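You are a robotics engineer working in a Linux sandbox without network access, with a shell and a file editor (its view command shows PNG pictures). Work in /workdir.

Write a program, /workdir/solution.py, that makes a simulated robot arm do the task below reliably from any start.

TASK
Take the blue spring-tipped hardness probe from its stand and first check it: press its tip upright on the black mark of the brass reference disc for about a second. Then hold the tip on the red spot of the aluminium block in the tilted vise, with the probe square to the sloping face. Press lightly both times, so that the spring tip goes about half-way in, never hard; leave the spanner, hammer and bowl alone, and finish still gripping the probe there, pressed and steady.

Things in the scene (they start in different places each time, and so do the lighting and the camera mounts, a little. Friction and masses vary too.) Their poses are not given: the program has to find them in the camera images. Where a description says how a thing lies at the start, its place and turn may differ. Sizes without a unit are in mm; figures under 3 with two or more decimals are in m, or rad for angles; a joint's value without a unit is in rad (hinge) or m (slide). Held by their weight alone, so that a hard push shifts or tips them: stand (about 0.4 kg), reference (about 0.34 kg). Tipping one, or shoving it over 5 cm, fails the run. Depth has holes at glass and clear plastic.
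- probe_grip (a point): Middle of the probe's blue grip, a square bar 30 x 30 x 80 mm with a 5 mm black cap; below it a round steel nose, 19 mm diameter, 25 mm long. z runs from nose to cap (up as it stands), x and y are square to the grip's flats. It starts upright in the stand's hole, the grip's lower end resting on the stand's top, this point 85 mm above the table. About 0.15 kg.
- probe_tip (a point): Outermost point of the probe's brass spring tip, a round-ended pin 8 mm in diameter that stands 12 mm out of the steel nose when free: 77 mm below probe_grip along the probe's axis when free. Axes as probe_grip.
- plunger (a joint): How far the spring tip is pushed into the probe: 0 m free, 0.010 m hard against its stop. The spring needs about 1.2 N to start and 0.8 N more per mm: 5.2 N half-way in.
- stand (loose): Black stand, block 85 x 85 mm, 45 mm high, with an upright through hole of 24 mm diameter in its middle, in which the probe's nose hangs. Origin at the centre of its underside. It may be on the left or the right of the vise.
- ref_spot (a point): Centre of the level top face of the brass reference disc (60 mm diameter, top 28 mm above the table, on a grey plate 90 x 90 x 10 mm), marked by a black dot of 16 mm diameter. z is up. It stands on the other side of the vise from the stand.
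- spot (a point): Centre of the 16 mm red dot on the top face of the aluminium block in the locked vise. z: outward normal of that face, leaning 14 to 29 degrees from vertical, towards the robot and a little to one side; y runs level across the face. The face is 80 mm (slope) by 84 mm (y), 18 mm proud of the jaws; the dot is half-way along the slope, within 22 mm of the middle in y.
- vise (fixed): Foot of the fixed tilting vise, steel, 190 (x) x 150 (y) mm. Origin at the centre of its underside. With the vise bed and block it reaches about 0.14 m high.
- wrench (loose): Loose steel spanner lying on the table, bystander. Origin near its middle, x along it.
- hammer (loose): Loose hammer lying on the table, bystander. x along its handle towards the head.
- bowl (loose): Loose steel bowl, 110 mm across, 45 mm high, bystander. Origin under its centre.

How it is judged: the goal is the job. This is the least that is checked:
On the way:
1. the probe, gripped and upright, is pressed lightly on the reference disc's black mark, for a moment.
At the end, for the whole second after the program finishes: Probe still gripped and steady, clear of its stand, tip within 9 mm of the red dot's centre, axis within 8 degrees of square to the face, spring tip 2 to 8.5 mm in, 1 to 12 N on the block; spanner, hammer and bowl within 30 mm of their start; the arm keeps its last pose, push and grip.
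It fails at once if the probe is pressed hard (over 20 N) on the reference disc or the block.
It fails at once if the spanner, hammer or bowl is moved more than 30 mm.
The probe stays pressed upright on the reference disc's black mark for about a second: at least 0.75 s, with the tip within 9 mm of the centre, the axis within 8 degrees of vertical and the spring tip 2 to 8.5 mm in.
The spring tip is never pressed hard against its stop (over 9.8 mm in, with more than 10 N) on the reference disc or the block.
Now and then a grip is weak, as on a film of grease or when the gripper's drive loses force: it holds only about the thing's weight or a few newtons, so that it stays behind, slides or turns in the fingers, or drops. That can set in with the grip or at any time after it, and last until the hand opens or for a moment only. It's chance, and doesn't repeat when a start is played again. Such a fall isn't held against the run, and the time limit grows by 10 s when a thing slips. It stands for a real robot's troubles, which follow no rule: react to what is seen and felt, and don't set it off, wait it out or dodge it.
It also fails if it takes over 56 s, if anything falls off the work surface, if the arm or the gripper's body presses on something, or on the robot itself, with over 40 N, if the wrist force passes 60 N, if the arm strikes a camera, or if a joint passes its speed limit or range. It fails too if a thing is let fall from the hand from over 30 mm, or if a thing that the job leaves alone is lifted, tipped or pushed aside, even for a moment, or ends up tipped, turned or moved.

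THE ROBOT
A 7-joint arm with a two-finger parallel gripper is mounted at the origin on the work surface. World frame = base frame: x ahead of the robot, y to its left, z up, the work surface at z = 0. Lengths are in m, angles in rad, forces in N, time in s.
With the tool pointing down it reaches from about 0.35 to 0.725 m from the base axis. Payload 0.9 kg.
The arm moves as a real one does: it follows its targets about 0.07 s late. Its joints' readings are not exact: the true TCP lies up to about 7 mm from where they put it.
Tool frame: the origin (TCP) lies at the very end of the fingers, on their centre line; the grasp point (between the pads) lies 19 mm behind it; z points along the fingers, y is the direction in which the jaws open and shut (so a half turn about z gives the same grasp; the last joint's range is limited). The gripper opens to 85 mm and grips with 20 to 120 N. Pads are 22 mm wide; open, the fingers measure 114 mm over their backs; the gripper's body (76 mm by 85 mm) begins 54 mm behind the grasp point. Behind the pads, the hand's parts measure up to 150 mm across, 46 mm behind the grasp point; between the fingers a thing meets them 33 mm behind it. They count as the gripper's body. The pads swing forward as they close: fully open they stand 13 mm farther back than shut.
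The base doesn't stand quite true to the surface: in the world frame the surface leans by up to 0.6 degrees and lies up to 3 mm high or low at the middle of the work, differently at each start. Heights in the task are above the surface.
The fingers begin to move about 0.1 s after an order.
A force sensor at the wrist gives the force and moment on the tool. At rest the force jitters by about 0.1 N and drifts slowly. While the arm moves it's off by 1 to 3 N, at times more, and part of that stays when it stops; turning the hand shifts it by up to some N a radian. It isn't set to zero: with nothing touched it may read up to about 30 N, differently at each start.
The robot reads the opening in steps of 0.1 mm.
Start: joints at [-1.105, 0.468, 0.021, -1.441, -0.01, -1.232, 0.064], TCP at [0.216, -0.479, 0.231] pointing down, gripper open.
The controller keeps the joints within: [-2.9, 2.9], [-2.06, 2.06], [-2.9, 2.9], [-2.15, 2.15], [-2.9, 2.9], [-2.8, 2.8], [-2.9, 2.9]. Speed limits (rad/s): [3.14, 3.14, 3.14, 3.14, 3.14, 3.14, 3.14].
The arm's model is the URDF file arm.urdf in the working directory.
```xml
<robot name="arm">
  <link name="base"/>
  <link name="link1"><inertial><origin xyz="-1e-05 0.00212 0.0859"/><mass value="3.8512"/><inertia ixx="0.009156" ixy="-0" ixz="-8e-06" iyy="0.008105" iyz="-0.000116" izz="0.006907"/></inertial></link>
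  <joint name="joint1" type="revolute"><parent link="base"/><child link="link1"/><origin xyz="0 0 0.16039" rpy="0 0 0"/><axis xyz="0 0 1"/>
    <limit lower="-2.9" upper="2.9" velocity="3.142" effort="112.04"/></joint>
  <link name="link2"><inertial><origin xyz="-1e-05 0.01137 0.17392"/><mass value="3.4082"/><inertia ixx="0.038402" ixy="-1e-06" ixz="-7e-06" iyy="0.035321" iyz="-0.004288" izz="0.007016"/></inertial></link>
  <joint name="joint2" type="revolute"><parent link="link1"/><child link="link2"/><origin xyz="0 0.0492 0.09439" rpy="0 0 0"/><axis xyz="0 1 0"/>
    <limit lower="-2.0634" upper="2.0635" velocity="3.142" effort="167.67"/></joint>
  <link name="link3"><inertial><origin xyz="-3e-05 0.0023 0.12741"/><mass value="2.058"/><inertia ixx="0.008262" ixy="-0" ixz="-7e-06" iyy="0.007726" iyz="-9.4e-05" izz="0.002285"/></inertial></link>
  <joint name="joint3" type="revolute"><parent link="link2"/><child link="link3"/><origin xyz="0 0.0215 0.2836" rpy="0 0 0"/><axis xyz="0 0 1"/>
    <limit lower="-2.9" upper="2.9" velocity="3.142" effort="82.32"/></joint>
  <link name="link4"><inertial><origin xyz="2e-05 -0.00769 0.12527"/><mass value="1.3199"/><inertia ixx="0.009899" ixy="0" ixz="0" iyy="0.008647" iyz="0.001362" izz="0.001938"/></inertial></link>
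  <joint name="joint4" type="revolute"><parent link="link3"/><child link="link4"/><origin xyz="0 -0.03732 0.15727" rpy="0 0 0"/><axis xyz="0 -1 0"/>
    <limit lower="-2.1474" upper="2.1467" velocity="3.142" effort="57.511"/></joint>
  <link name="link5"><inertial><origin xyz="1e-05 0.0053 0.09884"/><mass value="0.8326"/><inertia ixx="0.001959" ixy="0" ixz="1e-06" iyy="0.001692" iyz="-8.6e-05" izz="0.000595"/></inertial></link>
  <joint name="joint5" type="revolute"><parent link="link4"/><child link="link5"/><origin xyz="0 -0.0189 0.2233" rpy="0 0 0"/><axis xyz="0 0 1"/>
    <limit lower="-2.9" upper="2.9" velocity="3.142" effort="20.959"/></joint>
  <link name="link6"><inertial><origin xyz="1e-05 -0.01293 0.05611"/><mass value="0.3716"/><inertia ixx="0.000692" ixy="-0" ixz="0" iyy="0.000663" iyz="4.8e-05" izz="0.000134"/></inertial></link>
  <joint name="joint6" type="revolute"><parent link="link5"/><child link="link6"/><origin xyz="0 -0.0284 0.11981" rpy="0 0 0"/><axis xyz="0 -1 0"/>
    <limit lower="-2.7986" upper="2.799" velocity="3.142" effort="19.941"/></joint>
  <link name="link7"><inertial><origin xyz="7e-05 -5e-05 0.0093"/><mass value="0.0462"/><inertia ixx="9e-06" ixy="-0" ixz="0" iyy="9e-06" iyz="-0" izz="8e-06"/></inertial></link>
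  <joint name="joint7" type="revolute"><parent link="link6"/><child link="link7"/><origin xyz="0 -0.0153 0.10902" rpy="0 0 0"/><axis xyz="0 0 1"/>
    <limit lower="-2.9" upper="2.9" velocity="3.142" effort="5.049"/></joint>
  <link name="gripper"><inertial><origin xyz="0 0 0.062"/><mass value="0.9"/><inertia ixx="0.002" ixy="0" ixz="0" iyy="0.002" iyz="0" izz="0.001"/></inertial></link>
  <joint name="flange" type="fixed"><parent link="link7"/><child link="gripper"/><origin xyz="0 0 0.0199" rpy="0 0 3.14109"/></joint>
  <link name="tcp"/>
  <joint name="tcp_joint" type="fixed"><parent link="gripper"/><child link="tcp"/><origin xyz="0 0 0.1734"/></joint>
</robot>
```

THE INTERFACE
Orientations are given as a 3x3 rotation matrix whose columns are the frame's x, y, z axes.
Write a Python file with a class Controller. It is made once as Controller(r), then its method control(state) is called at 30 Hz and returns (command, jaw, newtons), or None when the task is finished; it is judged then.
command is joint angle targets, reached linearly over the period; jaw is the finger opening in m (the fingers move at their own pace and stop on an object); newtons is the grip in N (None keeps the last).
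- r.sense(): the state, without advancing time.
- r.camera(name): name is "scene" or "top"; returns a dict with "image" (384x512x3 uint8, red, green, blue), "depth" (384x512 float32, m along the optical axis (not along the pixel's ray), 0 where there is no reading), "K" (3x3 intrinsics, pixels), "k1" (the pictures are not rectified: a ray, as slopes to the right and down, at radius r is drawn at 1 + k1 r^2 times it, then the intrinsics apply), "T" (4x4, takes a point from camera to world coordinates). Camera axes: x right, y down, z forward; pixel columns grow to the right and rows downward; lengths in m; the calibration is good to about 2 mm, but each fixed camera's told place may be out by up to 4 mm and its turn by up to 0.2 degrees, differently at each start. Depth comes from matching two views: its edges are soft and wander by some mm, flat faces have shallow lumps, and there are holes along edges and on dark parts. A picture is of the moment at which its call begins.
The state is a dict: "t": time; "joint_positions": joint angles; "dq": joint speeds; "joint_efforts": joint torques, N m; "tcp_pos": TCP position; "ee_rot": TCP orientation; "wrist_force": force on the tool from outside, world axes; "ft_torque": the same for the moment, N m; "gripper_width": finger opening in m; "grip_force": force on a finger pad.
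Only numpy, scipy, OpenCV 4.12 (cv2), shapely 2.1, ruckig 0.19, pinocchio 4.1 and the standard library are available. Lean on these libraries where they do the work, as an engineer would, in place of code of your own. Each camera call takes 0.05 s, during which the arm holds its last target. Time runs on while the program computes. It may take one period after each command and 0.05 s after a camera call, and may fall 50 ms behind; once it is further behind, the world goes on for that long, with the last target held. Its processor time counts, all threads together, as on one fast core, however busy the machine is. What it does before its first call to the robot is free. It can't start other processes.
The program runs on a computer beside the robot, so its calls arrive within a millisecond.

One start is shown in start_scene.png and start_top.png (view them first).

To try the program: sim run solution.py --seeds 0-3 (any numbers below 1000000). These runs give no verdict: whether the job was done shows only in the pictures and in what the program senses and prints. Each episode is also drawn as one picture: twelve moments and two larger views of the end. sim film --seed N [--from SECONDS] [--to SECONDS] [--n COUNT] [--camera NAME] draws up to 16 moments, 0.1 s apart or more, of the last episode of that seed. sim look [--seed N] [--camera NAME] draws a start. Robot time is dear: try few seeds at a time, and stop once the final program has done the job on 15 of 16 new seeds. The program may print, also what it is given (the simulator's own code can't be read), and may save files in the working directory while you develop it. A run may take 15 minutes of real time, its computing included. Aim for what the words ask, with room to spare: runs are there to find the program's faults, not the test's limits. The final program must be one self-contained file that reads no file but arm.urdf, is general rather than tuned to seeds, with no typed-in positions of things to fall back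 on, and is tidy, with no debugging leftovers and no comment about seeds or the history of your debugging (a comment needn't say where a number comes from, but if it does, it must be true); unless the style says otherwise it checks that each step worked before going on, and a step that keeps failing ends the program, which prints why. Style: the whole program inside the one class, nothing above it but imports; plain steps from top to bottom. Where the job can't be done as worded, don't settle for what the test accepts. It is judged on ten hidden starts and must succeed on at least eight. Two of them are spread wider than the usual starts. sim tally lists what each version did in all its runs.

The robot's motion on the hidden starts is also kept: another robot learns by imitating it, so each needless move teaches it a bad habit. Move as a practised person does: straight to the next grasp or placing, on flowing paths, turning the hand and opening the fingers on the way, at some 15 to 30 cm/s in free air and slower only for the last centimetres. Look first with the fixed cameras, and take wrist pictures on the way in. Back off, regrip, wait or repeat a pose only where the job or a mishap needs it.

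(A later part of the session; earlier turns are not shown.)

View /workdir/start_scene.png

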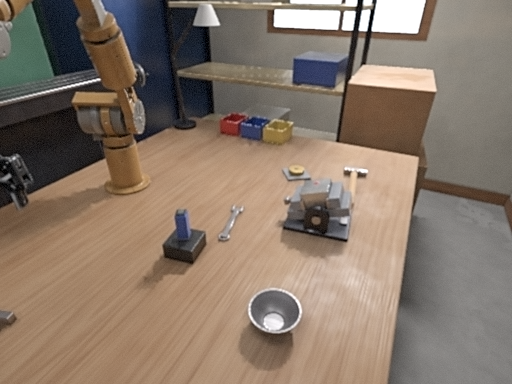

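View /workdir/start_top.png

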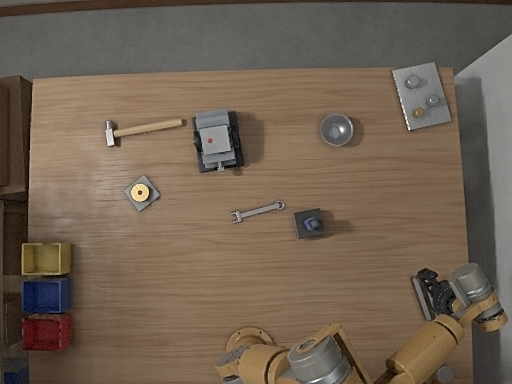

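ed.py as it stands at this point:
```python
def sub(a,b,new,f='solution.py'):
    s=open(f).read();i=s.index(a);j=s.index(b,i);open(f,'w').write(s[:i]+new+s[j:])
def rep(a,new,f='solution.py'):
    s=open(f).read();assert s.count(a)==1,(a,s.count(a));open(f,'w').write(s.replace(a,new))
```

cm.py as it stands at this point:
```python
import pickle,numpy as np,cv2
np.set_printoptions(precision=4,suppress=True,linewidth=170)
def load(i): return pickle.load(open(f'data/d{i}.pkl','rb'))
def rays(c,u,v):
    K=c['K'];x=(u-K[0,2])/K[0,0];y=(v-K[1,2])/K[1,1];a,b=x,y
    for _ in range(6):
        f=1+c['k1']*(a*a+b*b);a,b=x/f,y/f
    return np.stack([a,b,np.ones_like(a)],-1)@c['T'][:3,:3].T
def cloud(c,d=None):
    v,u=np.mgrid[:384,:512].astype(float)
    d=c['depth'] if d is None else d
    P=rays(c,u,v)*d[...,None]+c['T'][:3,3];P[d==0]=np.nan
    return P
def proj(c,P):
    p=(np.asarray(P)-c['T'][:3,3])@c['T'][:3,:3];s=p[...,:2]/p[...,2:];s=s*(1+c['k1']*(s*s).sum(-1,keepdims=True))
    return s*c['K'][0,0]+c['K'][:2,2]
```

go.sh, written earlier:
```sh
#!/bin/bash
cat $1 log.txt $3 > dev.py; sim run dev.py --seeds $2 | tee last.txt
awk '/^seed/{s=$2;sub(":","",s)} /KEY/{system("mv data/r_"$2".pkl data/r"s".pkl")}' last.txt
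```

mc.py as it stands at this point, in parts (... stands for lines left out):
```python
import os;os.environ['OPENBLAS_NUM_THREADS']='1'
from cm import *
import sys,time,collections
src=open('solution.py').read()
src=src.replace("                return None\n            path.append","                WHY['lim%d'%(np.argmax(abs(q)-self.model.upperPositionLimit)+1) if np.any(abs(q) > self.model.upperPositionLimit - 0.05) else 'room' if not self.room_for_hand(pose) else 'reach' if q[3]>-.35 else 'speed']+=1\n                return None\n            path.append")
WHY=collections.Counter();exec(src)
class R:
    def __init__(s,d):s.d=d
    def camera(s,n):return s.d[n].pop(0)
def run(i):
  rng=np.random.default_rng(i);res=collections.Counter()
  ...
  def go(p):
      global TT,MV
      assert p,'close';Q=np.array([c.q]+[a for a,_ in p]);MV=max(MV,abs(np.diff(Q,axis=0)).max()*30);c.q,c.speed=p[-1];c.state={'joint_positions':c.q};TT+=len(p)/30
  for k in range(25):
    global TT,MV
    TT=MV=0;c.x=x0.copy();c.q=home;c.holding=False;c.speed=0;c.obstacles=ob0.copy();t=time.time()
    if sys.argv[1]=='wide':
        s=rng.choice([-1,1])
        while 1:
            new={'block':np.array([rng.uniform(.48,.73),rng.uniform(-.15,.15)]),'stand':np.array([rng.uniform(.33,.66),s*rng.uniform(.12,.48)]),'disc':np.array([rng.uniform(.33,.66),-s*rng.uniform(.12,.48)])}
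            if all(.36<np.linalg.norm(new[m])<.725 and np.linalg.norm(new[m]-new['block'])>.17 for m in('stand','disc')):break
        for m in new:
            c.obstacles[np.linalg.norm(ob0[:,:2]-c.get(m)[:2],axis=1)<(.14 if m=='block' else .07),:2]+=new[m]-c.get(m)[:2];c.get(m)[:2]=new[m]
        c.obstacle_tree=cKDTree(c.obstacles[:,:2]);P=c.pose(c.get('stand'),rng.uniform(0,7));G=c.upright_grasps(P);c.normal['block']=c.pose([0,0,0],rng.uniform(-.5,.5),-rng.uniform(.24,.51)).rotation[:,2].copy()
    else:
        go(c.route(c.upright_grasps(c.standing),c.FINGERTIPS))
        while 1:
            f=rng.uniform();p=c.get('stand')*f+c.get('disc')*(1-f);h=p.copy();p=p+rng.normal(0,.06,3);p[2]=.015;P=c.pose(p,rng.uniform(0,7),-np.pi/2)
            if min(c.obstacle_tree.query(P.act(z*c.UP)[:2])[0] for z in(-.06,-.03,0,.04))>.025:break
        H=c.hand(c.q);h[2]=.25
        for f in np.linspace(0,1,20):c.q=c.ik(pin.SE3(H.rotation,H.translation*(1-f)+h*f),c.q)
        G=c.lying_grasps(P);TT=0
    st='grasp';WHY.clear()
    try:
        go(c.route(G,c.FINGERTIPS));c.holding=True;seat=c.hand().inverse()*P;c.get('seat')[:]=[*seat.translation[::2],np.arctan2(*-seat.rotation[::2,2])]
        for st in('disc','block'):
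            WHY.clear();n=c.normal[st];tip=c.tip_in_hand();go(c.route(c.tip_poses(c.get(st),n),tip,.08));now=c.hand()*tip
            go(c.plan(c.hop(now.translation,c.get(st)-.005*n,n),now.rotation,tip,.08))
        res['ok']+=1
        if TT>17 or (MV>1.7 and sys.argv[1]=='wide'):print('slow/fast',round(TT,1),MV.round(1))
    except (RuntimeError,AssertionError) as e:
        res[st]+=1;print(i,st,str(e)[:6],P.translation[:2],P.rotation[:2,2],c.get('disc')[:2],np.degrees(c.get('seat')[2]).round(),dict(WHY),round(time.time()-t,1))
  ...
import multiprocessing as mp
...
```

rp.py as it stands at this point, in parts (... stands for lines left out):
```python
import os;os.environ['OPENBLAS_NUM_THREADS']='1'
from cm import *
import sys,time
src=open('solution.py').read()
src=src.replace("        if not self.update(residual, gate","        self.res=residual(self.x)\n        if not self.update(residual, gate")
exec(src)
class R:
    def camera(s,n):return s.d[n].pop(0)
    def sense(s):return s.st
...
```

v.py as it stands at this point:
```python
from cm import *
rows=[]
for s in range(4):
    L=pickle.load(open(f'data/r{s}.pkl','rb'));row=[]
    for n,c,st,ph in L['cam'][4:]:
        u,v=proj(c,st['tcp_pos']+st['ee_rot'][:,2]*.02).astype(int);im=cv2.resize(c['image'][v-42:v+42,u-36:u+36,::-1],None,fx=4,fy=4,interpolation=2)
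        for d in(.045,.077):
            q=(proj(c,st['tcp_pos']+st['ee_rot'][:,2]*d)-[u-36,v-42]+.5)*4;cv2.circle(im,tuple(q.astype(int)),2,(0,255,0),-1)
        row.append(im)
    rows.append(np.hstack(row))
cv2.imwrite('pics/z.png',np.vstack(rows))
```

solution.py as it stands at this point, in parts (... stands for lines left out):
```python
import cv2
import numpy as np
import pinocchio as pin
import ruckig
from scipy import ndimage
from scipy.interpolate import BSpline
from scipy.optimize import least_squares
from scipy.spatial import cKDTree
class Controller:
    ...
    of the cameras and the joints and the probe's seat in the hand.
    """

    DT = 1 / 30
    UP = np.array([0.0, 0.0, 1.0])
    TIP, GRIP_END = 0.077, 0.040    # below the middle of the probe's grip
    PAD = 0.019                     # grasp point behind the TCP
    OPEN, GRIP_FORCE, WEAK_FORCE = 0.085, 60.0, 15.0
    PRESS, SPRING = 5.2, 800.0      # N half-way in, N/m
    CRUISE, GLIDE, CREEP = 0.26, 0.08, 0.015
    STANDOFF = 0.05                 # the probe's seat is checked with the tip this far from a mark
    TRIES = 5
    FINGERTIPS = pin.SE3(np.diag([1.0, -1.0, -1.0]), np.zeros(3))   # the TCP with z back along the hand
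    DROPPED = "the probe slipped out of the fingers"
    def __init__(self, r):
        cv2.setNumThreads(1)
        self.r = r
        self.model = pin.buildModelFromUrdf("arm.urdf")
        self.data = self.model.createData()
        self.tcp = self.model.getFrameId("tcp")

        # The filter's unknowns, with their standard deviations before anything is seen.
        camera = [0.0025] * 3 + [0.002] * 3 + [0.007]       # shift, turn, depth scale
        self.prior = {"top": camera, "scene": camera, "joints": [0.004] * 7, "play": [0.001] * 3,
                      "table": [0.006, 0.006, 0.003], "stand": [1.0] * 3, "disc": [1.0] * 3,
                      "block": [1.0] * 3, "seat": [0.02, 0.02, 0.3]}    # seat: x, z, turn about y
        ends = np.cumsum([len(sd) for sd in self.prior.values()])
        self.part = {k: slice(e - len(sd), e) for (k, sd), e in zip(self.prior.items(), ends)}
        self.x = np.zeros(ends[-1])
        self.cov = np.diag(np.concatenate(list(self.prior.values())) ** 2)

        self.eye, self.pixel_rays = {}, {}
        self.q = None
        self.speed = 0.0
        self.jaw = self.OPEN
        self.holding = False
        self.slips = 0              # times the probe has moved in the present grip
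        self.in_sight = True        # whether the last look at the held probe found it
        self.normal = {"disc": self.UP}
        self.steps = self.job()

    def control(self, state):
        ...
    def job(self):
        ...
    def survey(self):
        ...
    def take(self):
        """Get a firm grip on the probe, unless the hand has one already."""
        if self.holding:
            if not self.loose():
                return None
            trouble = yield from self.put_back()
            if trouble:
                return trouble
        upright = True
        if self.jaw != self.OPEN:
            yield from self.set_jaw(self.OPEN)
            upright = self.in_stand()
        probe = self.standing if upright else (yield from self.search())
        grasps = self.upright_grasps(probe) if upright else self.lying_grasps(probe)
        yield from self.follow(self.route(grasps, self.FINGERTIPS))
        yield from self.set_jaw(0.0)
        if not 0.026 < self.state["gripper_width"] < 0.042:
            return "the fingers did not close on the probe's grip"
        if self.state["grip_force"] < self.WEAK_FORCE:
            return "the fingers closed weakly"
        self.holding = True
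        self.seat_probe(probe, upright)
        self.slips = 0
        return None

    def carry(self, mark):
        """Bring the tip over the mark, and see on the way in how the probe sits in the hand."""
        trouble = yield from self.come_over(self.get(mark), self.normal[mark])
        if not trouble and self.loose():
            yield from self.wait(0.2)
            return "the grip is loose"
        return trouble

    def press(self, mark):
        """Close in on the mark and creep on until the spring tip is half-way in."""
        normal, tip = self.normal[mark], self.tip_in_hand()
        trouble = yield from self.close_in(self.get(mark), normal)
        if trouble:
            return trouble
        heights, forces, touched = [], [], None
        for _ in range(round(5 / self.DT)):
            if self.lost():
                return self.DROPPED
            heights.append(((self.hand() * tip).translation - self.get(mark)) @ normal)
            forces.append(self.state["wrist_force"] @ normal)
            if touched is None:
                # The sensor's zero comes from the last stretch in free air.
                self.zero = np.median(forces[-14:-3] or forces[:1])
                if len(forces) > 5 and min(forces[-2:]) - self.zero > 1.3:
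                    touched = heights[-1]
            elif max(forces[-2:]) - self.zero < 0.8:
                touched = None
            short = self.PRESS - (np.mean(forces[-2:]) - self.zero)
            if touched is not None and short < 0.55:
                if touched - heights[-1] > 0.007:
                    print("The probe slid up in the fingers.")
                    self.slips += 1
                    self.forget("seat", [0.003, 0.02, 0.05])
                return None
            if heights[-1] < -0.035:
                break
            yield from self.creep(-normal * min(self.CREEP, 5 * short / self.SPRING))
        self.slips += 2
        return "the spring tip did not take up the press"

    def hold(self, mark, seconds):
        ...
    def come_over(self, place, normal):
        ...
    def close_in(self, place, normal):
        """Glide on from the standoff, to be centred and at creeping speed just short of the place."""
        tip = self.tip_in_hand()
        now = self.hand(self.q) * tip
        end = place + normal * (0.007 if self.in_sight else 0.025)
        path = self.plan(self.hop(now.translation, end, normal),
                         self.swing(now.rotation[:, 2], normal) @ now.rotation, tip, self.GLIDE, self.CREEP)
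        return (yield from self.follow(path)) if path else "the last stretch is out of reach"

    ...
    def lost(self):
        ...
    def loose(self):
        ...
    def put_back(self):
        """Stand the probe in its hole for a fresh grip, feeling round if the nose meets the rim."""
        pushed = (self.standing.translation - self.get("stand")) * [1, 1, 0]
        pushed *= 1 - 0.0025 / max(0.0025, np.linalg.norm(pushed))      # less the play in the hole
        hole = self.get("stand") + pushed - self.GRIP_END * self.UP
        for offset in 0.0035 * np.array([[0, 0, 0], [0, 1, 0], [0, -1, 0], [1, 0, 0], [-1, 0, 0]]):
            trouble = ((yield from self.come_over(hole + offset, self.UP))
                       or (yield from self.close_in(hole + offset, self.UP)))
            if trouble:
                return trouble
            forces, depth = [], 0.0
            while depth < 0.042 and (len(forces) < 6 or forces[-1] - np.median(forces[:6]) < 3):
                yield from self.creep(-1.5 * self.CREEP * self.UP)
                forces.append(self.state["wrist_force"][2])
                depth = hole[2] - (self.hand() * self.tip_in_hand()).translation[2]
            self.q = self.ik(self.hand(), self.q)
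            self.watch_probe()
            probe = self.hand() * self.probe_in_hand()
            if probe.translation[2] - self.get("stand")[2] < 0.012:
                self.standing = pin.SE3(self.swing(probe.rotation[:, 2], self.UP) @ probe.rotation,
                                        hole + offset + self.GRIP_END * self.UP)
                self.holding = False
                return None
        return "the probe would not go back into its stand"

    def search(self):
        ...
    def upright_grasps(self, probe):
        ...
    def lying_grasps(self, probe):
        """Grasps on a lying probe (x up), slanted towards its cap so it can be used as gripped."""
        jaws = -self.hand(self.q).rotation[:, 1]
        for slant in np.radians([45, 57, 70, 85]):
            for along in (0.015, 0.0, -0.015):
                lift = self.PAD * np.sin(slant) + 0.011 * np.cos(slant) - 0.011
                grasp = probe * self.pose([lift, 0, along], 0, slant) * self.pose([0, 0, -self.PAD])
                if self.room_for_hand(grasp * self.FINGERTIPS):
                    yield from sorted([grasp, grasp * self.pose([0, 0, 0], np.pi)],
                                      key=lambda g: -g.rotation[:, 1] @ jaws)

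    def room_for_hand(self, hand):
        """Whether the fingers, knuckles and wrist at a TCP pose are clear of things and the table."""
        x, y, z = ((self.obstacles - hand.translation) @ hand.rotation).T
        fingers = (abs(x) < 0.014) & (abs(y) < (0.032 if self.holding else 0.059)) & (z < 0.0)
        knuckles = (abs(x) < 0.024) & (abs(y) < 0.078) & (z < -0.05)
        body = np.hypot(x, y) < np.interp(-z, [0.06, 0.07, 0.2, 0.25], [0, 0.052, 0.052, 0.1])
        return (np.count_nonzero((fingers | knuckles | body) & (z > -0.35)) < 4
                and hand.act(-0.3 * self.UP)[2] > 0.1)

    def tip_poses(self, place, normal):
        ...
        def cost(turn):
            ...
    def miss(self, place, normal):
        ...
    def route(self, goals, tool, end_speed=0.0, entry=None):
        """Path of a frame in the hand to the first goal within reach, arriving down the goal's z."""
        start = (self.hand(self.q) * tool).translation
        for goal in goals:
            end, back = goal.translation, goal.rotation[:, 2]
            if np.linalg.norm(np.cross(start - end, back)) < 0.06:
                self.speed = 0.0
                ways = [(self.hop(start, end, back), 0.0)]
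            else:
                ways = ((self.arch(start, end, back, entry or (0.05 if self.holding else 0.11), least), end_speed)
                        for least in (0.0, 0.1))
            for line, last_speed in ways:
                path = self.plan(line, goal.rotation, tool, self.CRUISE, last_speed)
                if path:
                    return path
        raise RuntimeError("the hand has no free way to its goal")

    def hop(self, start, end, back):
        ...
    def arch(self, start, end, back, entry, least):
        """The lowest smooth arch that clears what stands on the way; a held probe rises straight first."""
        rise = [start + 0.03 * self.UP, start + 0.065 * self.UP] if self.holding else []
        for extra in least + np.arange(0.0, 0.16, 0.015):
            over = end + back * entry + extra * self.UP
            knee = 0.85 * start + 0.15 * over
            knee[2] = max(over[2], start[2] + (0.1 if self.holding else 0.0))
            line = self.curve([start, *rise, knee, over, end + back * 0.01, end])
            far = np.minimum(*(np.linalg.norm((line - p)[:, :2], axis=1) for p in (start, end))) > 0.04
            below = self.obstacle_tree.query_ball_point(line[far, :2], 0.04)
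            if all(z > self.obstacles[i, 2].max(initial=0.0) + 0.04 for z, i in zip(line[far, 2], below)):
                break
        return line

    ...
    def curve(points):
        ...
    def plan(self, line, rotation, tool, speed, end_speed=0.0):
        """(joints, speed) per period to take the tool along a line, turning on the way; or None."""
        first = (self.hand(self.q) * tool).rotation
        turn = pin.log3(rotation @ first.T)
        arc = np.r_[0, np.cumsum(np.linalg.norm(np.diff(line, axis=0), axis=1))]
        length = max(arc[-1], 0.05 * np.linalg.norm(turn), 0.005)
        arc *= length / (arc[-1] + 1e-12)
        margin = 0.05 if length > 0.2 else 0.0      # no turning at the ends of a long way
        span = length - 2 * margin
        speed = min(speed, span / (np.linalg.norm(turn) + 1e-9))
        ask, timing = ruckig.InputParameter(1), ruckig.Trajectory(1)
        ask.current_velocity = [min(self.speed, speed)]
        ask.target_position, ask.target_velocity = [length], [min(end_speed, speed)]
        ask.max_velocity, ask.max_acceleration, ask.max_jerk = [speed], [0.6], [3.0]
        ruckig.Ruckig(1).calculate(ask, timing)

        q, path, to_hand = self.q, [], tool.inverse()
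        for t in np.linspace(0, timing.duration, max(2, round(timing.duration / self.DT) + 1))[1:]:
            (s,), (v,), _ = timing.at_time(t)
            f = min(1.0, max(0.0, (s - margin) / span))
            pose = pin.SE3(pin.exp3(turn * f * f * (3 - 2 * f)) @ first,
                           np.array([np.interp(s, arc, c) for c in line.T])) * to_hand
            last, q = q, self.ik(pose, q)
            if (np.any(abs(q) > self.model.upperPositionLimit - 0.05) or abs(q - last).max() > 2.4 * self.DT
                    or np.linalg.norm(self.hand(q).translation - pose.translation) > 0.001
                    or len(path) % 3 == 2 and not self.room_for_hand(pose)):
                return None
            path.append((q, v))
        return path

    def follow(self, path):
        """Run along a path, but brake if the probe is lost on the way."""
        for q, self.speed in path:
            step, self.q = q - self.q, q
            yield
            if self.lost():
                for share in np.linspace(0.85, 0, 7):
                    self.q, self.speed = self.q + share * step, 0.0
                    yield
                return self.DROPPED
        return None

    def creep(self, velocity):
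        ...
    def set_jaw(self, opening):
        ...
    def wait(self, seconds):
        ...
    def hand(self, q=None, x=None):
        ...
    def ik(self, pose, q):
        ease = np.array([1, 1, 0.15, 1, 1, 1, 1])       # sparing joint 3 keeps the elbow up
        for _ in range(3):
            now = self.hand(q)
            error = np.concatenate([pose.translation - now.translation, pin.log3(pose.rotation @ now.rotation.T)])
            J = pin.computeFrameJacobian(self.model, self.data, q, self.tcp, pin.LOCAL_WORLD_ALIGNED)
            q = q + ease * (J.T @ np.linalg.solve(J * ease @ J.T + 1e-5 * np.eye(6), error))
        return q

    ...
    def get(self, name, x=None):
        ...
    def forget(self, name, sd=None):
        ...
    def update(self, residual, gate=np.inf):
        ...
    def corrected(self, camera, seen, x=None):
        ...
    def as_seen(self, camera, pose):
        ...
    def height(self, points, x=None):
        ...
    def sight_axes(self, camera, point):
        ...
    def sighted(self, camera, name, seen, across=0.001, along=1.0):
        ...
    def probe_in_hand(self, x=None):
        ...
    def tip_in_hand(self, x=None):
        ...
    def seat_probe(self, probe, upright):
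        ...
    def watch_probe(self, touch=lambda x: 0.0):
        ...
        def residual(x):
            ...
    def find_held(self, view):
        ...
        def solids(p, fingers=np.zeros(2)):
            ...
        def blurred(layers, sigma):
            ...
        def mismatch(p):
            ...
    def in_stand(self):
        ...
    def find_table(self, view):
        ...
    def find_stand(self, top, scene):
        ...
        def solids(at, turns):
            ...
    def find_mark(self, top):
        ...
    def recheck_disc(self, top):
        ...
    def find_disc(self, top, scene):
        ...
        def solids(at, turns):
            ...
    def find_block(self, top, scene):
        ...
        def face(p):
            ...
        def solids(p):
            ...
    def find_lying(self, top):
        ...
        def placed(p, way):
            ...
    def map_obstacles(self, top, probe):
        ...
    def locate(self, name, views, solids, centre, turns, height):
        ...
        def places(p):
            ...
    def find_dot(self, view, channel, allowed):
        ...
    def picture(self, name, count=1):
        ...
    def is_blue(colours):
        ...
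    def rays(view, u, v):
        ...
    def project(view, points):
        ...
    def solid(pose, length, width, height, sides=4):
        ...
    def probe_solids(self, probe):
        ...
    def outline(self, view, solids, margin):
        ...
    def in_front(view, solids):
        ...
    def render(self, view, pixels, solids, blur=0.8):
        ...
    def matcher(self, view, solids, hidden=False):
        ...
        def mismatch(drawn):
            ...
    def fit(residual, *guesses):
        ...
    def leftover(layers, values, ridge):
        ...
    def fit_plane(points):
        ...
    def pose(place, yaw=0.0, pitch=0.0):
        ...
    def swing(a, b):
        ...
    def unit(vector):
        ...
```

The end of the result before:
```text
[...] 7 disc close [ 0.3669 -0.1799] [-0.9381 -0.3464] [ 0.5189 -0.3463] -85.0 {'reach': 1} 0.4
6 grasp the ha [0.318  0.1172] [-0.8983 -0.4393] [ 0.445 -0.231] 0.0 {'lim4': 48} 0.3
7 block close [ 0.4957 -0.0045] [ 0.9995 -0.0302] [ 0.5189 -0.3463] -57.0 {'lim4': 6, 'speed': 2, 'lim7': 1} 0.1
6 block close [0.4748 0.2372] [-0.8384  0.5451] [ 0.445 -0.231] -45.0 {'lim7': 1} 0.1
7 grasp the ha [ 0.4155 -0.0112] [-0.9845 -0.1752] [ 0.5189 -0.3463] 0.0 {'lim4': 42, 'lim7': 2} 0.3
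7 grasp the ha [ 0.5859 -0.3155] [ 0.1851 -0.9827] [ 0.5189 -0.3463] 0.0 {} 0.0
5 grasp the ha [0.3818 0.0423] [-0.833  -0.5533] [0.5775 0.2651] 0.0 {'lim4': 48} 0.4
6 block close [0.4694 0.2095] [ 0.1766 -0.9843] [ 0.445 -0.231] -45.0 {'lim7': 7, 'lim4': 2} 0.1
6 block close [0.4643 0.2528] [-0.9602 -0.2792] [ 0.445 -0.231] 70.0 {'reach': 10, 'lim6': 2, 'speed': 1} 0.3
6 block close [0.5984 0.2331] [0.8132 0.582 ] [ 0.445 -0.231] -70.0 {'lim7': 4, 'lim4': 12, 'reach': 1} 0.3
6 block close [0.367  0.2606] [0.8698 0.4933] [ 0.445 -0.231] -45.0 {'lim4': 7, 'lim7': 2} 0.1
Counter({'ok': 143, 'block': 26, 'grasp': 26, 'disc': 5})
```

```bash
cd /workdir; python - <<'E'
from ed import *
rep('''        ease = np.array([1, 1, 0.15, 1, 1, 1, 1])       # sparing joint 3 keeps the elbow up
''','''        ease = np.array([1, 1, 0.15, 1, 1, 1, 1])       # sparing joint 3 keeps the elbow up
        ease[4:] = ((self.limits - abs(q))[4:] / 0.7).clip(0.1, 1) ** 2     # wrist joints near their ends
''')
rep('''        self.tcp = self.model.getFrameId("tcp")
''','''        self.tcp = self.model.getFrameId("tcp")
        self.limits = self.model.upperPositionLimit - 0.025
''')
rep('abs(q) > self.model.upperPositionLimit - 0.05','abs(q) > self.limits')
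rep('''                if path:
                    return path
        raise RuntimeError("the hand has no free way to its goal")
''','''                if path and (not self.holding or self.can_press(path[-1][0], back)):
                    return path
        return None

    def can_press(self, q, normal):
        """Whether the arm can go on from the standoff at joints q until the tip is pressed."""
        pose = self.hand(q)
        for _ in range(6):
            pose.translation -= normal * (self.STANDOFF + 0.01) / 6
            q = self.ik(pose, q)
        return np.all(abs(q) < self.limits) and q[3] < -0.3
''')
rep('''arriving down the goal's z."""''','''arriving down its z; or None."""''')
rep('''        for q, self.speed in path:''','''        if path is None:
            return "the hand has no free way to its goal"
        for q, self.speed in path:''')
rep('''return (yield from self.follow(path)) if path else "the last stretch is out of reach"''','return (yield from self.follow(path))')
sub('        upright = True\n','        yield from self.set_jaw(0.0)','''        upright = True
        if self.handled:
            yield from self.set_jaw(self.OPEN)
            upright = self.in_stand()
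        probe = self.standing if upright else (yield from self.search())
        self.jaw = self.OPEN if upright else self.HALF_OPEN
        grasps = self.upright_grasps(probe) if upright else self.lying_grasps(probe)
        trouble = yield from self.follow(self.route(grasps, self.FINGERTIPS))
        if trouble:
            return trouble
        self.handled = True
''')
rep('''        self.holding = False
        self.slips = 0  ''','''        self.holding = False
        self.handled = False        # whether the probe may have moved since the first look
        self.slips = 0  ''')
rep('OPEN, GRIP_FORCE, WEAK_FORCE = 0.085, 60.0, 15.0','OPEN, HALF_OPEN = 0.085, 0.058\n    GRIP_FORCE, WEAK_FORCE = 60.0, 15.0')
rep('(0.032 if self.holding else 0.059)','max(self.jaw, 0.03) / 2 + 0.017')
rep('[45, 57, 70, 85]','[45, 57, 70, 80, 90]')
rep('''        if not trouble and self.loose():''','''        if trouble:
            self.slips += 1     # a grip that keeps failing here is exchanged for a fresh one
        elif self.loose():''')
rep('''            knee[2] = max(over[2]''','''            radius = np.linalg.norm(knee[:2])
            knee[:2] *= np.clip(radius, 0.52 if least else 0.4, 0.66) / radius      # in easy reach
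            knee[2] = max(over[2]''')
rep("self.model.upperPositionLimit - 0.05)","self.limits)",'mc.py')
rep("G=c.lying_grasps(P)","c.jaw=.058;G=c.lying_grasps(P)",'mc.py')
rep("c.get('disc')[:2],np","c.get('disc')[:2],c.get('block')[:2],np.degrees(np.arccos(c.normal['block'][2])).round(),np",'mc.py')
E
python -u mc.py wide; python -u mc.py lie | tail -32
```

```text
slow/fast 10.5 2.0
slow/fast 9.8 1.9
slow/fast 10.1 1.9
slow/fast 10.5 1.8
slow/fast 9.3 1.8
4 grasp close [ 0.3311 -0.1552] [0. 0.] [0.4088 0.2402] [0.6512 0.0685] 28.0 0.0 {'lim4': 6, 'speed': 2} 0.1
6 block close [ 0.3902 -0.1381] [0. 0.] [0.4605 0.374 ] [0.494  0.0858] 27.0 0.0 {'lim4': 42, 'lim7': 6} 0.5
7 block close [ 0.4189 -0.2303] [0. 0.] [0.6048 0.3432] [0.5003 0.1219] 27.0 0.0 {'lim7': 5, 'speed': 7, 'lim4': 8} 0.5
7 block close [0.3407 0.233 ] [0. 0.] [ 0.433  -0.3791] [ 0.4969 -0.008 ] 29.0 -0.0 {'lim4': 34, 'speed': 14} 0.5
Counter({'ok': 196, 'block': 3, 'grasp': 1})
0 grasp close [ 0.5149 -0.0971] [-0.8645  0.5026] [0.5458 0.2113] [0.5828 0.0261] 26.0 0.0 {} 0.0
0 grasp close [ 0.5532 -0.1096] [-0.8271  0.562 ] [0.5458 0.2113] [0.5828 0.0261] 26.0 0.0 {} 0.0
3 disc close [ 0.3924 -0.0352] [-0.9292 -0.3697] [ 0.5411 -0.3768] [0.6185 0.017 ] 18.0 -90.0 {} 0.4
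1 grasp close [ 0.5137 -0.059 ] [ 0.8911 -0.4539] [0.5473 0.3761] [0.6173 0.0196] 18.0 0.0 {} 0.0
0 grasp close [ 0.5481 -0.1047] [-0.8702  0.4927] [0.5458 0.2113] [0.5828 0.0261] 26.0 0.0 {} 0.0
2 disc close [0.5495 0.1882] [-0.9998 -0.0223] [0.5213 0.3468] [0.6862 0.0282] 23.0 -57.0 {'speed': 43, 'lim4': 2, 'lim7': 3} 0.4
0 grasp close [0.4526 0.0101] [0.4132 0.9106] [0.5458 0.2113] [0.5828 0.0261] 26.0 0.0 {} 0.0
4 grasp close [0.5227 0.0264] [0.7863 0.6178] [0.5232 0.2145] [ 0.5982 -0.0752] 23.0 0.0 {} 0.0
4 grasp close [ 0.5654 -0.1899] [-0.857   0.5153] [0.5232 0.2145] [ 0.5982 -0.0752] 23.0 0.0 {} 0.0
1 disc close [ 0.6105 -0.1221] [ 0.9045 -0.4265] [0.5473 0.3761] [0.6173 0.0196] 18.0 -57.0 {'room': 48} 0.2
4 grasp close [ 0.6659 -0.1975] [-0.9902 -0.1399] [0.5232 0.2145] [ 0.5982 -0.0752] 23.0 0.0 {} 0.0
6 block close [0.4871 0.0741] [-0.9454  0.3258] [ 0.445 -0.231] [0.6782 0.0916] 29.0 80.0 {'lim6': 14, 'reach': 4, 'speed': 1} 0.4
4 block close [0.5191 0.0924] [-0.8618  0.5072] [0.5232 0.2145] [ 0.5982 -0.0752] 23.0 -70.0 {'reach': 2} 0.2
6 block close [ 0.3976 -0.1046] [-0.7329 -0.6803] [ 0.445 -0.231] [0.6782 0.0916] 29.0 -70.0 {'reach': 5} 0.3
4 block close [0.5473 0.078 ] [-0.987   0.1605] [0.5232 0.2145] [ 0.5982 -0.0752] 23.0 70.0 {'reach': 1} 0.3
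4 grasp close [ 0.7065 -0.1946] [-0.9493 -0.3144] [0.5232 0.2145] [ 0.5982 -0.0752] 23.0 0.0 {} 0.0
4 grasp close [ 0.6143 -0.1939] [-0.9137  0.4063] [0.5232 0.2145] [ 0.5982 -0.0752] 23.0 0.0 {} 0.0
5 block close [ 0.5583 -0.0834] [-0.775   0.6319] [0.5775 0.2651] [0.5487 0.0676] 13.0 -57.0 {'lim4': 20, 'speed': 28} 0.4
7 grasp close [ 0.3707 -0.0514] [-0.8024 -0.5968] [ 0.5189 -0.3463] [0.6509 0.1084] 18.0 0.0 {'lim4': 50, 'speed': 10} 0.4
6 block close [ 0.4339 -0.0918] [-0.9935  0.1139] [ 0.445 -0.231] [0.6782 0.0916] 29.0 80.0 {'reach': 7, 'lim6': 7, 'speed': 1} 0.4
7 grasp close [0.3739 0.0066] [-0.4964 -0.8681] [ 0.5189 -0.3463] [0.6509 0.1084] 18.0 0.0 {'speed': 15, 'lim4': 45} 0.4
5 grasp close [0.6393 0.2923] [-0.3845  0.9231] [0.5775 0.2651] [0.5487 0.0676] 13.0 0.0 {} 0.0
7 disc close [ 0.3627 -0.1991] [-0.9332  0.3594] [ 0.5189 -0.3463] [0.6509 0.1084] 18.0 90.0 {} 0.3
6 grasp close [0.318  0.1172] [-0.8983 -0.4393] [ 0.445 -0.231] [0.6782 0.0916] 29.0 0.0 {'lim4': 60} 0.4
Counter({'ok': 176, 'grasp': 14, 'block': 6, 'disc': 4})
```

```bash
cd /workdir; ./go.sh solution.py 4-7 x.txt | grep -v 'look '; ./go.sh solution.py 100-107 tr.txt | grep -v -e drawn -e KEY
```

```text
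seed 4: ran (26.52 s, 0.4 s of it while the program computed)
  peaks (forces smoothed over 0.04 s; joint_speed as a share of its limit): {'wrist_N': 9.57, 'joint_speed': 0.24}
  printed:
    INJECT loose 0
    7.4 s, disc: the grip is loose.
    20.1 touch corr [-0.3 -1.1  0.3] seat [ 1.6  5.5 -0. ] w 29.7 g 59 disc off 1.4 lean 0.4 F 5.3 
    25.0 touch corr [ 0.8  0.2 -0.3] seat [2.1 6.9 0.1] w 29.7 g 58 block off 0.9 lean 0.2 F 5.3 
    Done: the probe is checked and pressed on the red spot.
    KEY 4046678 T 25.22
seed 5: ran (11.53 s, 0.38 s of it while the program computed)
  peaks (forces smoothed over 0.04 s; joint_speed as a share of its limit): {'wrist_N': 13.75, 'joint_speed': 0.43}
  printed:
    INJECT drop 2.3
    7.2 s, disc: the probe slipped out of the fingers.
    lying (array([0.644, 0.215, 0.015]), array([0.41, 0.91, 0.  ]))
    10.2 s, disc: the hand has no free way to its goal.
    10.2 s, disc: the hand has no free way to its goal.
    10.2 s, disc: the hand has no free way to its goal.
    10.2 s, disc: the hand has no free way to its goal.
    Stopped: no good press on the disc in 5 tries.
    KEY 4057493 T 10.23
seed 6: ran (24.54 s, 0.42 s of it while the program computed)
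  peaks (forces smoothed over 0.04 s; joint_speed as a share of its limit): {'wrist_N': 9.56, 'joint_speed': 0.5}
  printed:
    INJECT drop 1.3
    8.0 s, disc: the probe slipped out of the fingers.
    lying None
    lying (array([0.471, 0.127, 0.016]), array([ 0.5 , -0.87,  0.  ]))
    17.7 touch corr [0.4 0.5 0.5] seat [ -4.   -2.9 -44.7] w 29.0 g 60 disc off 0.6 lean 0.3 F 5.1 
    23.0 touch corr [0.7 0.7 0.9] seat [ -2.7  -2.3 -46.2] w 29.0 g 60 block off 1.3 lean 0.9 F 5.4 
    Done: the probe is checked and pressed on the red spot.
    KEY 4424768 T 23.24
seed 7: ran (17.52 s, 0.36 s of it while the program computed)
  peaks (forces smoothed over 0.04 s; joint_speed as a share of its limit): {'wrist_N': 18.93, 'joint_speed': 0.22}
  printed:
    INJECT drop 6.2
    10.2 touch corr [ 1.  -0.3  0.9] seat [-0.8  6.9  0.4] w 35.0 g 60 disc off 2.1 lean 0.3 F 5.3 
    16.0 touch corr [ 0.6 -0.2  0.2] seat [-1.   7.3  0.2] w 35.0 g 60 block off 1.0 lean 0.1 F 5.3 
    Done: the probe is checked and pressed on the red spot.
    KEY 3880950 T 16.23
seed 4 drawn, picture: /workdir/pics/film_28_4.png
seed 5 drawn, picture: /workdir/pics/film_28_5.png
seed 6 drawn, picture: /workdir/pics/film_28_6.png
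seed 7 drawn, picture: /workdir/pics/film_28_7.png
4 run
seed 100: ran (17.45 s, 0.42 s of it while the program computed)
  peaks (forces smoothed over 0.04 s; joint_speed as a share of its limit): {'wrist_N': 11.19, 'joint_speed': 0.41}
  printed:
    5.4 look  corr [ 0.2 -1.1 -0.3] seat [-0.7  6.5 -0.1] w 30.9 g 56  
    8.8 look  corr [-0.5  0.4  0.4] seat [-0.5  6.2 -0.2] w 30.9 g 57  
    10.8 touch corr [ 0.7 -0.2  0.5] seat [-0.6  6.2 -0.2] w 30.9 g 57 disc off 1.6 lean 0.1 F 5.2 
    14.1 look  corr [2.7 0.9 0.1] seat [-0.9  8.2 -0. ] w 30.9 g 57  
    15.9 touch corr [ 0.2 -0.  -0.4] seat [-1.3  8.8 -0. ] w 30.9 g 58 block off 0.4 lean 0.0 F 5.4 
    Done: the probe is checked and pressed on the red spot.
seed 101: ran (17.14 s, 0.38 s of it while the program computed)
  peaks (forces smoothed over 0.04 s; joint_speed as a share of its limit): {'wrist_N': 7.34, 'joint_speed': 0.2}
  printed:
    5.3 look  corr [-1.   1.3  0.4] seat [-0.2  5.9 -0.2] w 29.0 g 61  
    8.6 look  corr [ 1.3 -0.4 -0.9] seat [-0.6  7.1 -0.2] w 29.0 g 60  
    10.5 touch corr [ 0.5 -0.1  0.1] seat [-0.7  7.3 -0.2] w 29.0 g 60 disc off 0.9 lean 0.1 F 5.3 
    13.8 look  corr [0.2 0.3 0.6] seat [-0.3  7.3 -0.2] w 29.0 g 60  
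    15.6 touch corr [ 0.2 -0.4 -0.7] seat [-0.9  7.7 -0.2] w 29.0 g 60 block off 0.7 lean 0.1 F 5.2 
    Done: the probe is checked and pressed on the red spot.
seed 102: ran (31.63 s, 2.52 s of it while the program computed)
  peaks (forces smoothed over 0.04 s; joint_speed as a share of its limit): {'wrist_N': 21.57, 'joint_speed': 0.26}
  printed:
    4.8 look  corr [ 1.1 -0.  -0.2] seat [-0.5  6.7  0.2] w 35.4 g 51  
    8.2 look  corr [-0.3  0.6  0.4] seat [-0.3  6.8  0.3] w 35.2 g 54  
    10.2 touch corr [-0.6 -0.4  0.5] seat [-0.6  6.8  0.2] w 35.2 g 54 disc off 0.6 lean 0.1 F 5.1 
    10.9 s, block: the hand has no free way to its goal.
    10.9 s, block: the hand has no free way to its goal.
    15.3 look  corr [-0.9  0.4  1.2] seat [-0.7  6.7  0.2] w 35.2 g 54  
    17.9 look  corr [ 1.1 -0.4 -0.6] seat [-0.8  7.1  0.3] w 35.2 g 55  
    19.5 look  corr [0.6 1.4 0.3] seat [0.3 5.4 0.2] w 35.4 g 59  
    19.5 s, block: the hand has no free way to its goal.
    19.5 s, block: the hand has no free way to its goal.
    21.6 look  corr [-1.2  0.1  1.1] seat [0.1 5.3 0. ] w 35.4 g 60  
    24.5 look  corr [ 1.1  0.1 -0.4] seat [-0.1  5.7  0.2] w 35.4 g 61  
    lying None
    lying None
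    lying None
    Stopped: the dropped probe is nowhere in view.
seed 103: ran (14.97 s, 0.41 s of it while the program computed)
  peaks (forces smoothed over 0.04 s; joint_speed as a share of its limit): {'wrist_N': 12.91, 'joint_speed': 0.33}
  printed:
    3.6 look  corr [0.6 2.9 0.3] seat [-0.7  5.2  0.6] w 32.8 g 54  
    6.9 look  corr [-0.8 -0.8 -1.5] seat [-0.1  5.4  0.7] w 29.8 g 61  
    8.9 touch corr [0.5 0.1 0.7] seat [-0.5  5.6  0.9] w 29.8 g 61 disc off 0.9 lean 0.3 F 5.0 
    11.6 look  corr [ 1.   0.5 -1.1] seat [-1.5  7.4  0.8] w 29.8 g 61  
    13.4 touch corr [ 0.4 -0.  -0.5] seat [-2.2  8.3  0.8] w 29.8 g 61 block off 0.1 lean 0.0 F 5.1 
    Done: the probe is checked and pressed on the red spot.
seed 104: ran (15.6 s, 0.3 s of it while the program computed)
  peaks (forces smoothed over 0.04 s; joint_speed as a share of its limit): {'wrist_N': 12.39, 'joint_speed': 0.35}
  printed:
    4.2 look  corr [-0.4  0.4  0.1] seat [-0.8  5.9 -0. ] w 29.2 g 61  
    7.2 look  corr [-0.5 -0.4 -0.9] seat [-0.7  6.3  0. ] w 29.2 g 59  
    9.1 touch corr [-0.1 -0.4 -0.2] seat [-0.4  6.2 -0.1] w 29.2 g 60 disc off 0.7 lean 0.1 F 5.1 
    12.1 look  corr [1.6 1.4 0.9] seat [-0.3  7.1  0.2] w 29.2 g 59  
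    14.1 touch corr [ 0.  -0.5 -0.4] seat [-0.4  7.3  0.1] w 29.2 g 60 block off 0.6 lean 0.0 F 5.2 
    Done: the probe is checked and pressed on the red spot.
seed 105: ran (17.38 s, 0.38 s of it while the program computed)
  peaks (forces smoothed over 0.04 s; joint_speed as a share of its limit): {'wrist_N': 9.87, 'joint_speed': 0.21}
  printed:
    5.5 look  corr [ 0.4 -1.3 -0.4] seat [-0.3  7.  -0.1] w 30.5 g 55  
    9.1 look  corr [ 0.9  1.5 -0.1] seat [ 0.8  6.6 -0.2] w 30.5 g 55  
    10.9 touch corr [-0.2 -0.  -0.3] seat [ 0.8  6.8 -0.3] w 30.5 g 56 disc off 0.1 lean 0.1 F 5.0 
    14.1 look  corr [2.9 1.2 2.4] seat [ 2.4  7.4 -0.2] w 30.5 g 56  
    15.8 touch corr [ 0.2  0.3 -0.5] seat [ 1.9  8.1 -0.3] w 30.5 g 56 block off 0.6 lean 0.1 F 5.4 
    Done: the probe is checked and pressed on the red spot.
seed 106: ran (18.12 s, 0.35 s of it while the program computed)
  peaks (forces smoothed over 0.04 s; joint_speed as a share of its limit): {'wrist_N': 11.04, 'joint_speed': 0.27}
  printed:
    5.6 look  corr [ 0.9 -1.8 -0.4] seat [-0.   6.9 -0.2] w 32.5 g 55  
    9.3 look  corr [ 2.   3.6 -1. ] seat [ 1.8  6.9 -0.3] w 32.4 g 56  
    11.3 touch corr [ 0.1 -0.7  0.2] seat [ 1.5  7.3 -0.6] w 32.4 g 56 disc off 1.1 lean 0.3 F 5.6 
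    14.8 look  corr [3.9 2.  1.5] seat [ 2.3 10.  -0.4] w 32.4 g 56  
    16.6 touch corr [ 0.8  0.1 -0.2] seat [ 2.  11.1 -0.6] w 32.4 g 56 block off 0.8 lean 0.1 F 5.5 
    Done: the probe is checked and pressed on the red spot.
seed 107: ran (14.79 s, 0.36 s of it while the program computed)
  peaks (forces smoothed over 0.04 s; joint_speed as a share of its limit): {'wrist_N': 14.66, 'joint_speed': 0.22}
  printed:
    3.9 look  corr [ 1.3 -2.4 -0.5] seat [-0.1  7.7  0.1] w 31.2 g 56  
    6.3 look  corr [-3.3  1.9 -0.1] seat [-2.4  8.4  0.2] w 31.2 g 57  
    8.2 touch corr [-0.3  0.1  0.1] seat [-2.5  8.3  0.3] w 31.2 g 57 disc off 0.1 lean 0.1 F 5.3 
    11.4 look  corr [-0.6 -0.5 -0.5] seat [-3.2  8.1  0.2] w 31.2 g 57  
    13.2 touch corr [0.6 0.7 0.2] seat [-3.   8.6  0.4] w 31.2 g 57 block off 0.9 lean 0.2 F 5.4 
    Done: the probe is checked and pressed on the red spot.
8 run
```

View /workdir/pics/film_36_102.png

```bash
cd /workdir; cat > y.py <<'E'
import os;os.environ['OPENBLAS_NUM_THREADS']='1'
from cm import *
import sys
exec(open('solution.py').read())
class R:
    def __init__(s,L):s.L=L;s.reset()
    def reset(s):s.d={n:[x[1] for x in s.L['cam'][:5] if x[0]==n] for n in('top','scene')}
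    def camera(s,n):return s.d[n].pop(0)
T=[]
for s in sys.argv[1:]:
    L=pickle.load(open(f'data/r{s}.pkl','rb'));r=R(L);c=Controller(r);c.survey();r.reset();row=[]
    print(s,c.get('stand'),c.get('disc'),c.get('block'),c.normal['block'],np.degrees(pin.rpy.matrixToRpy(c.standing.rotation)[2]).round(1)%90)
    for n in('scene','top'):
        v=c.picture(n,2);P=c.as_seen(n,c.standing);u,w=c.project(v,P.translation).astype(int);h=15
        im=cv2.resize(np.uint8(np.sqrt(v['image'][w-h:w+h,u-h:u+h,::-1])*15.9),None,fx=10,fy=10,interpolation=2);row.append(im.copy())
        for ring in c.probe_solids(P)[2]:cv2.polylines(im,[np.int32((c.project(v,ring)-[u-h,w-h]+.5)*10)],True,(0,255,0))
        row.append(im)
    T.append(np.vstack(row))
cv2.imwrite('pics/z.png',np.hstack(T))
E
python y.py 7 102 103 106 107 100
```

View /workdir/pics/z.png

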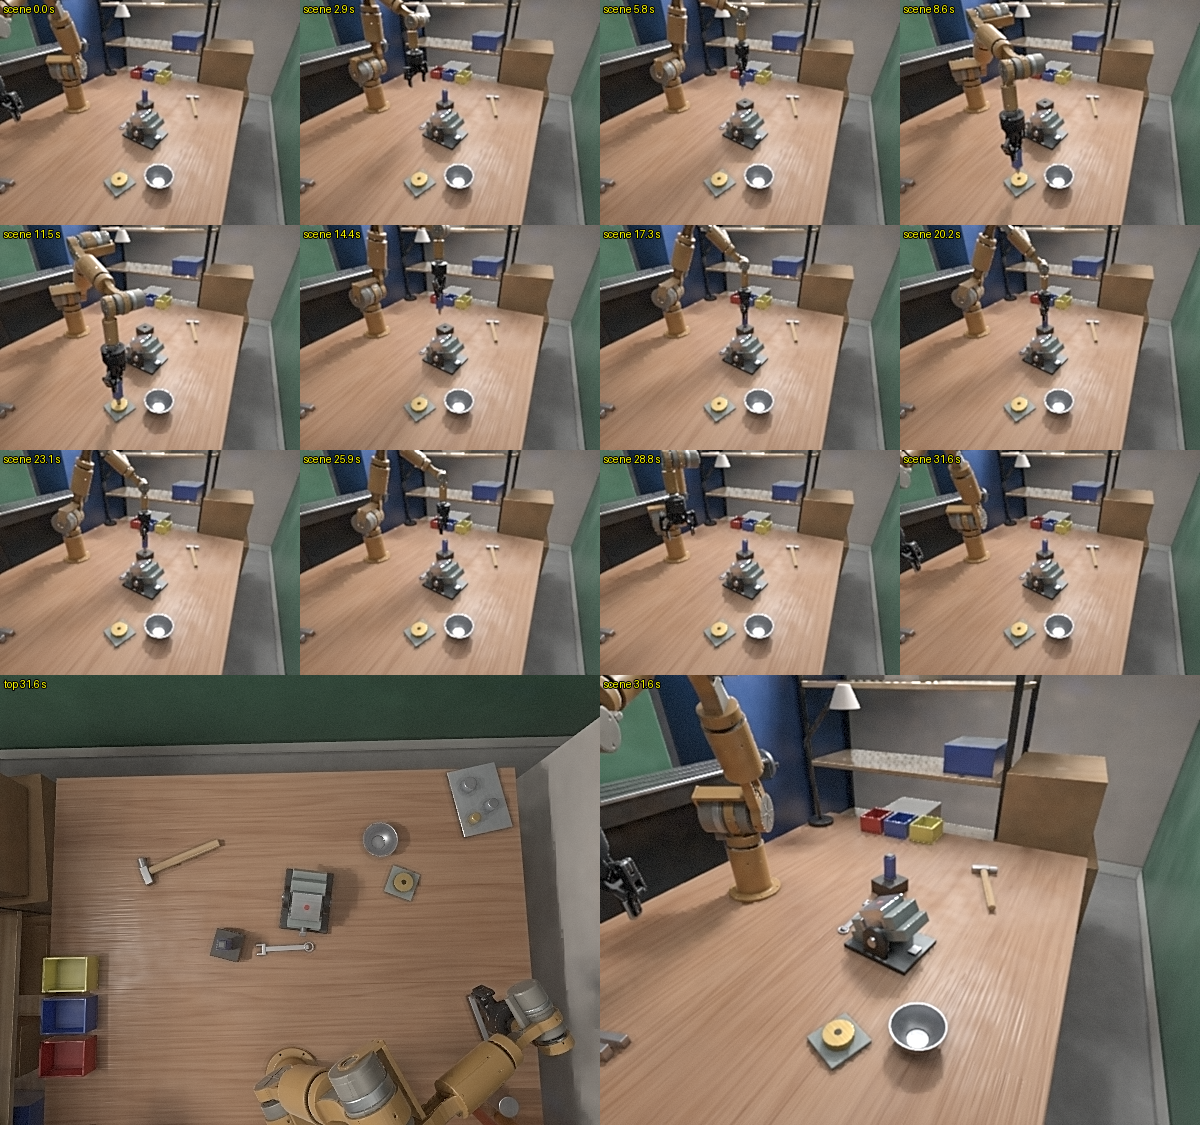

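```text
7 [0.3969 0.2361 0.0869] [ 0.5189 -0.3463  0.0259] [0.6509 0.1084 0.1278] [-0.3063  0.0591  0.9501] 3.0
102 [0.3947 0.1873 0.0857] [ 0.5748 -0.3577  0.0247] [ 0.4959 -0.0544  0.1231] [-0.4295  0.0417  0.9021] 10.299999999999997
103 [ 0.5002 -0.334   0.0803] [0.5281 0.2482 0.025 ] [0.5914 0.0693 0.1178] [-0.4656 -0.1216  0.8766] 15.200000000000003
106 [0.5954 0.3419 0.0882] [ 0.5593 -0.4031  0.0262] [0.6717 0.0076 0.1205] [-0.4655  0.0126  0.885 ] 43.5
107 [ 0.5085 -0.135   0.0833] [0.4608 0.2341 0.0254] [ 0.6623 -0.027   0.1206] [-0.3603 -0.0704  0.9302] 16.799999999999997
100 [0.4236 0.345  0.0853] [ 0.5257 -0.2472  0.0287] [0.5277 0.1289 0.1194] [-0.4514  0.148   0.88  ] 2.0
```

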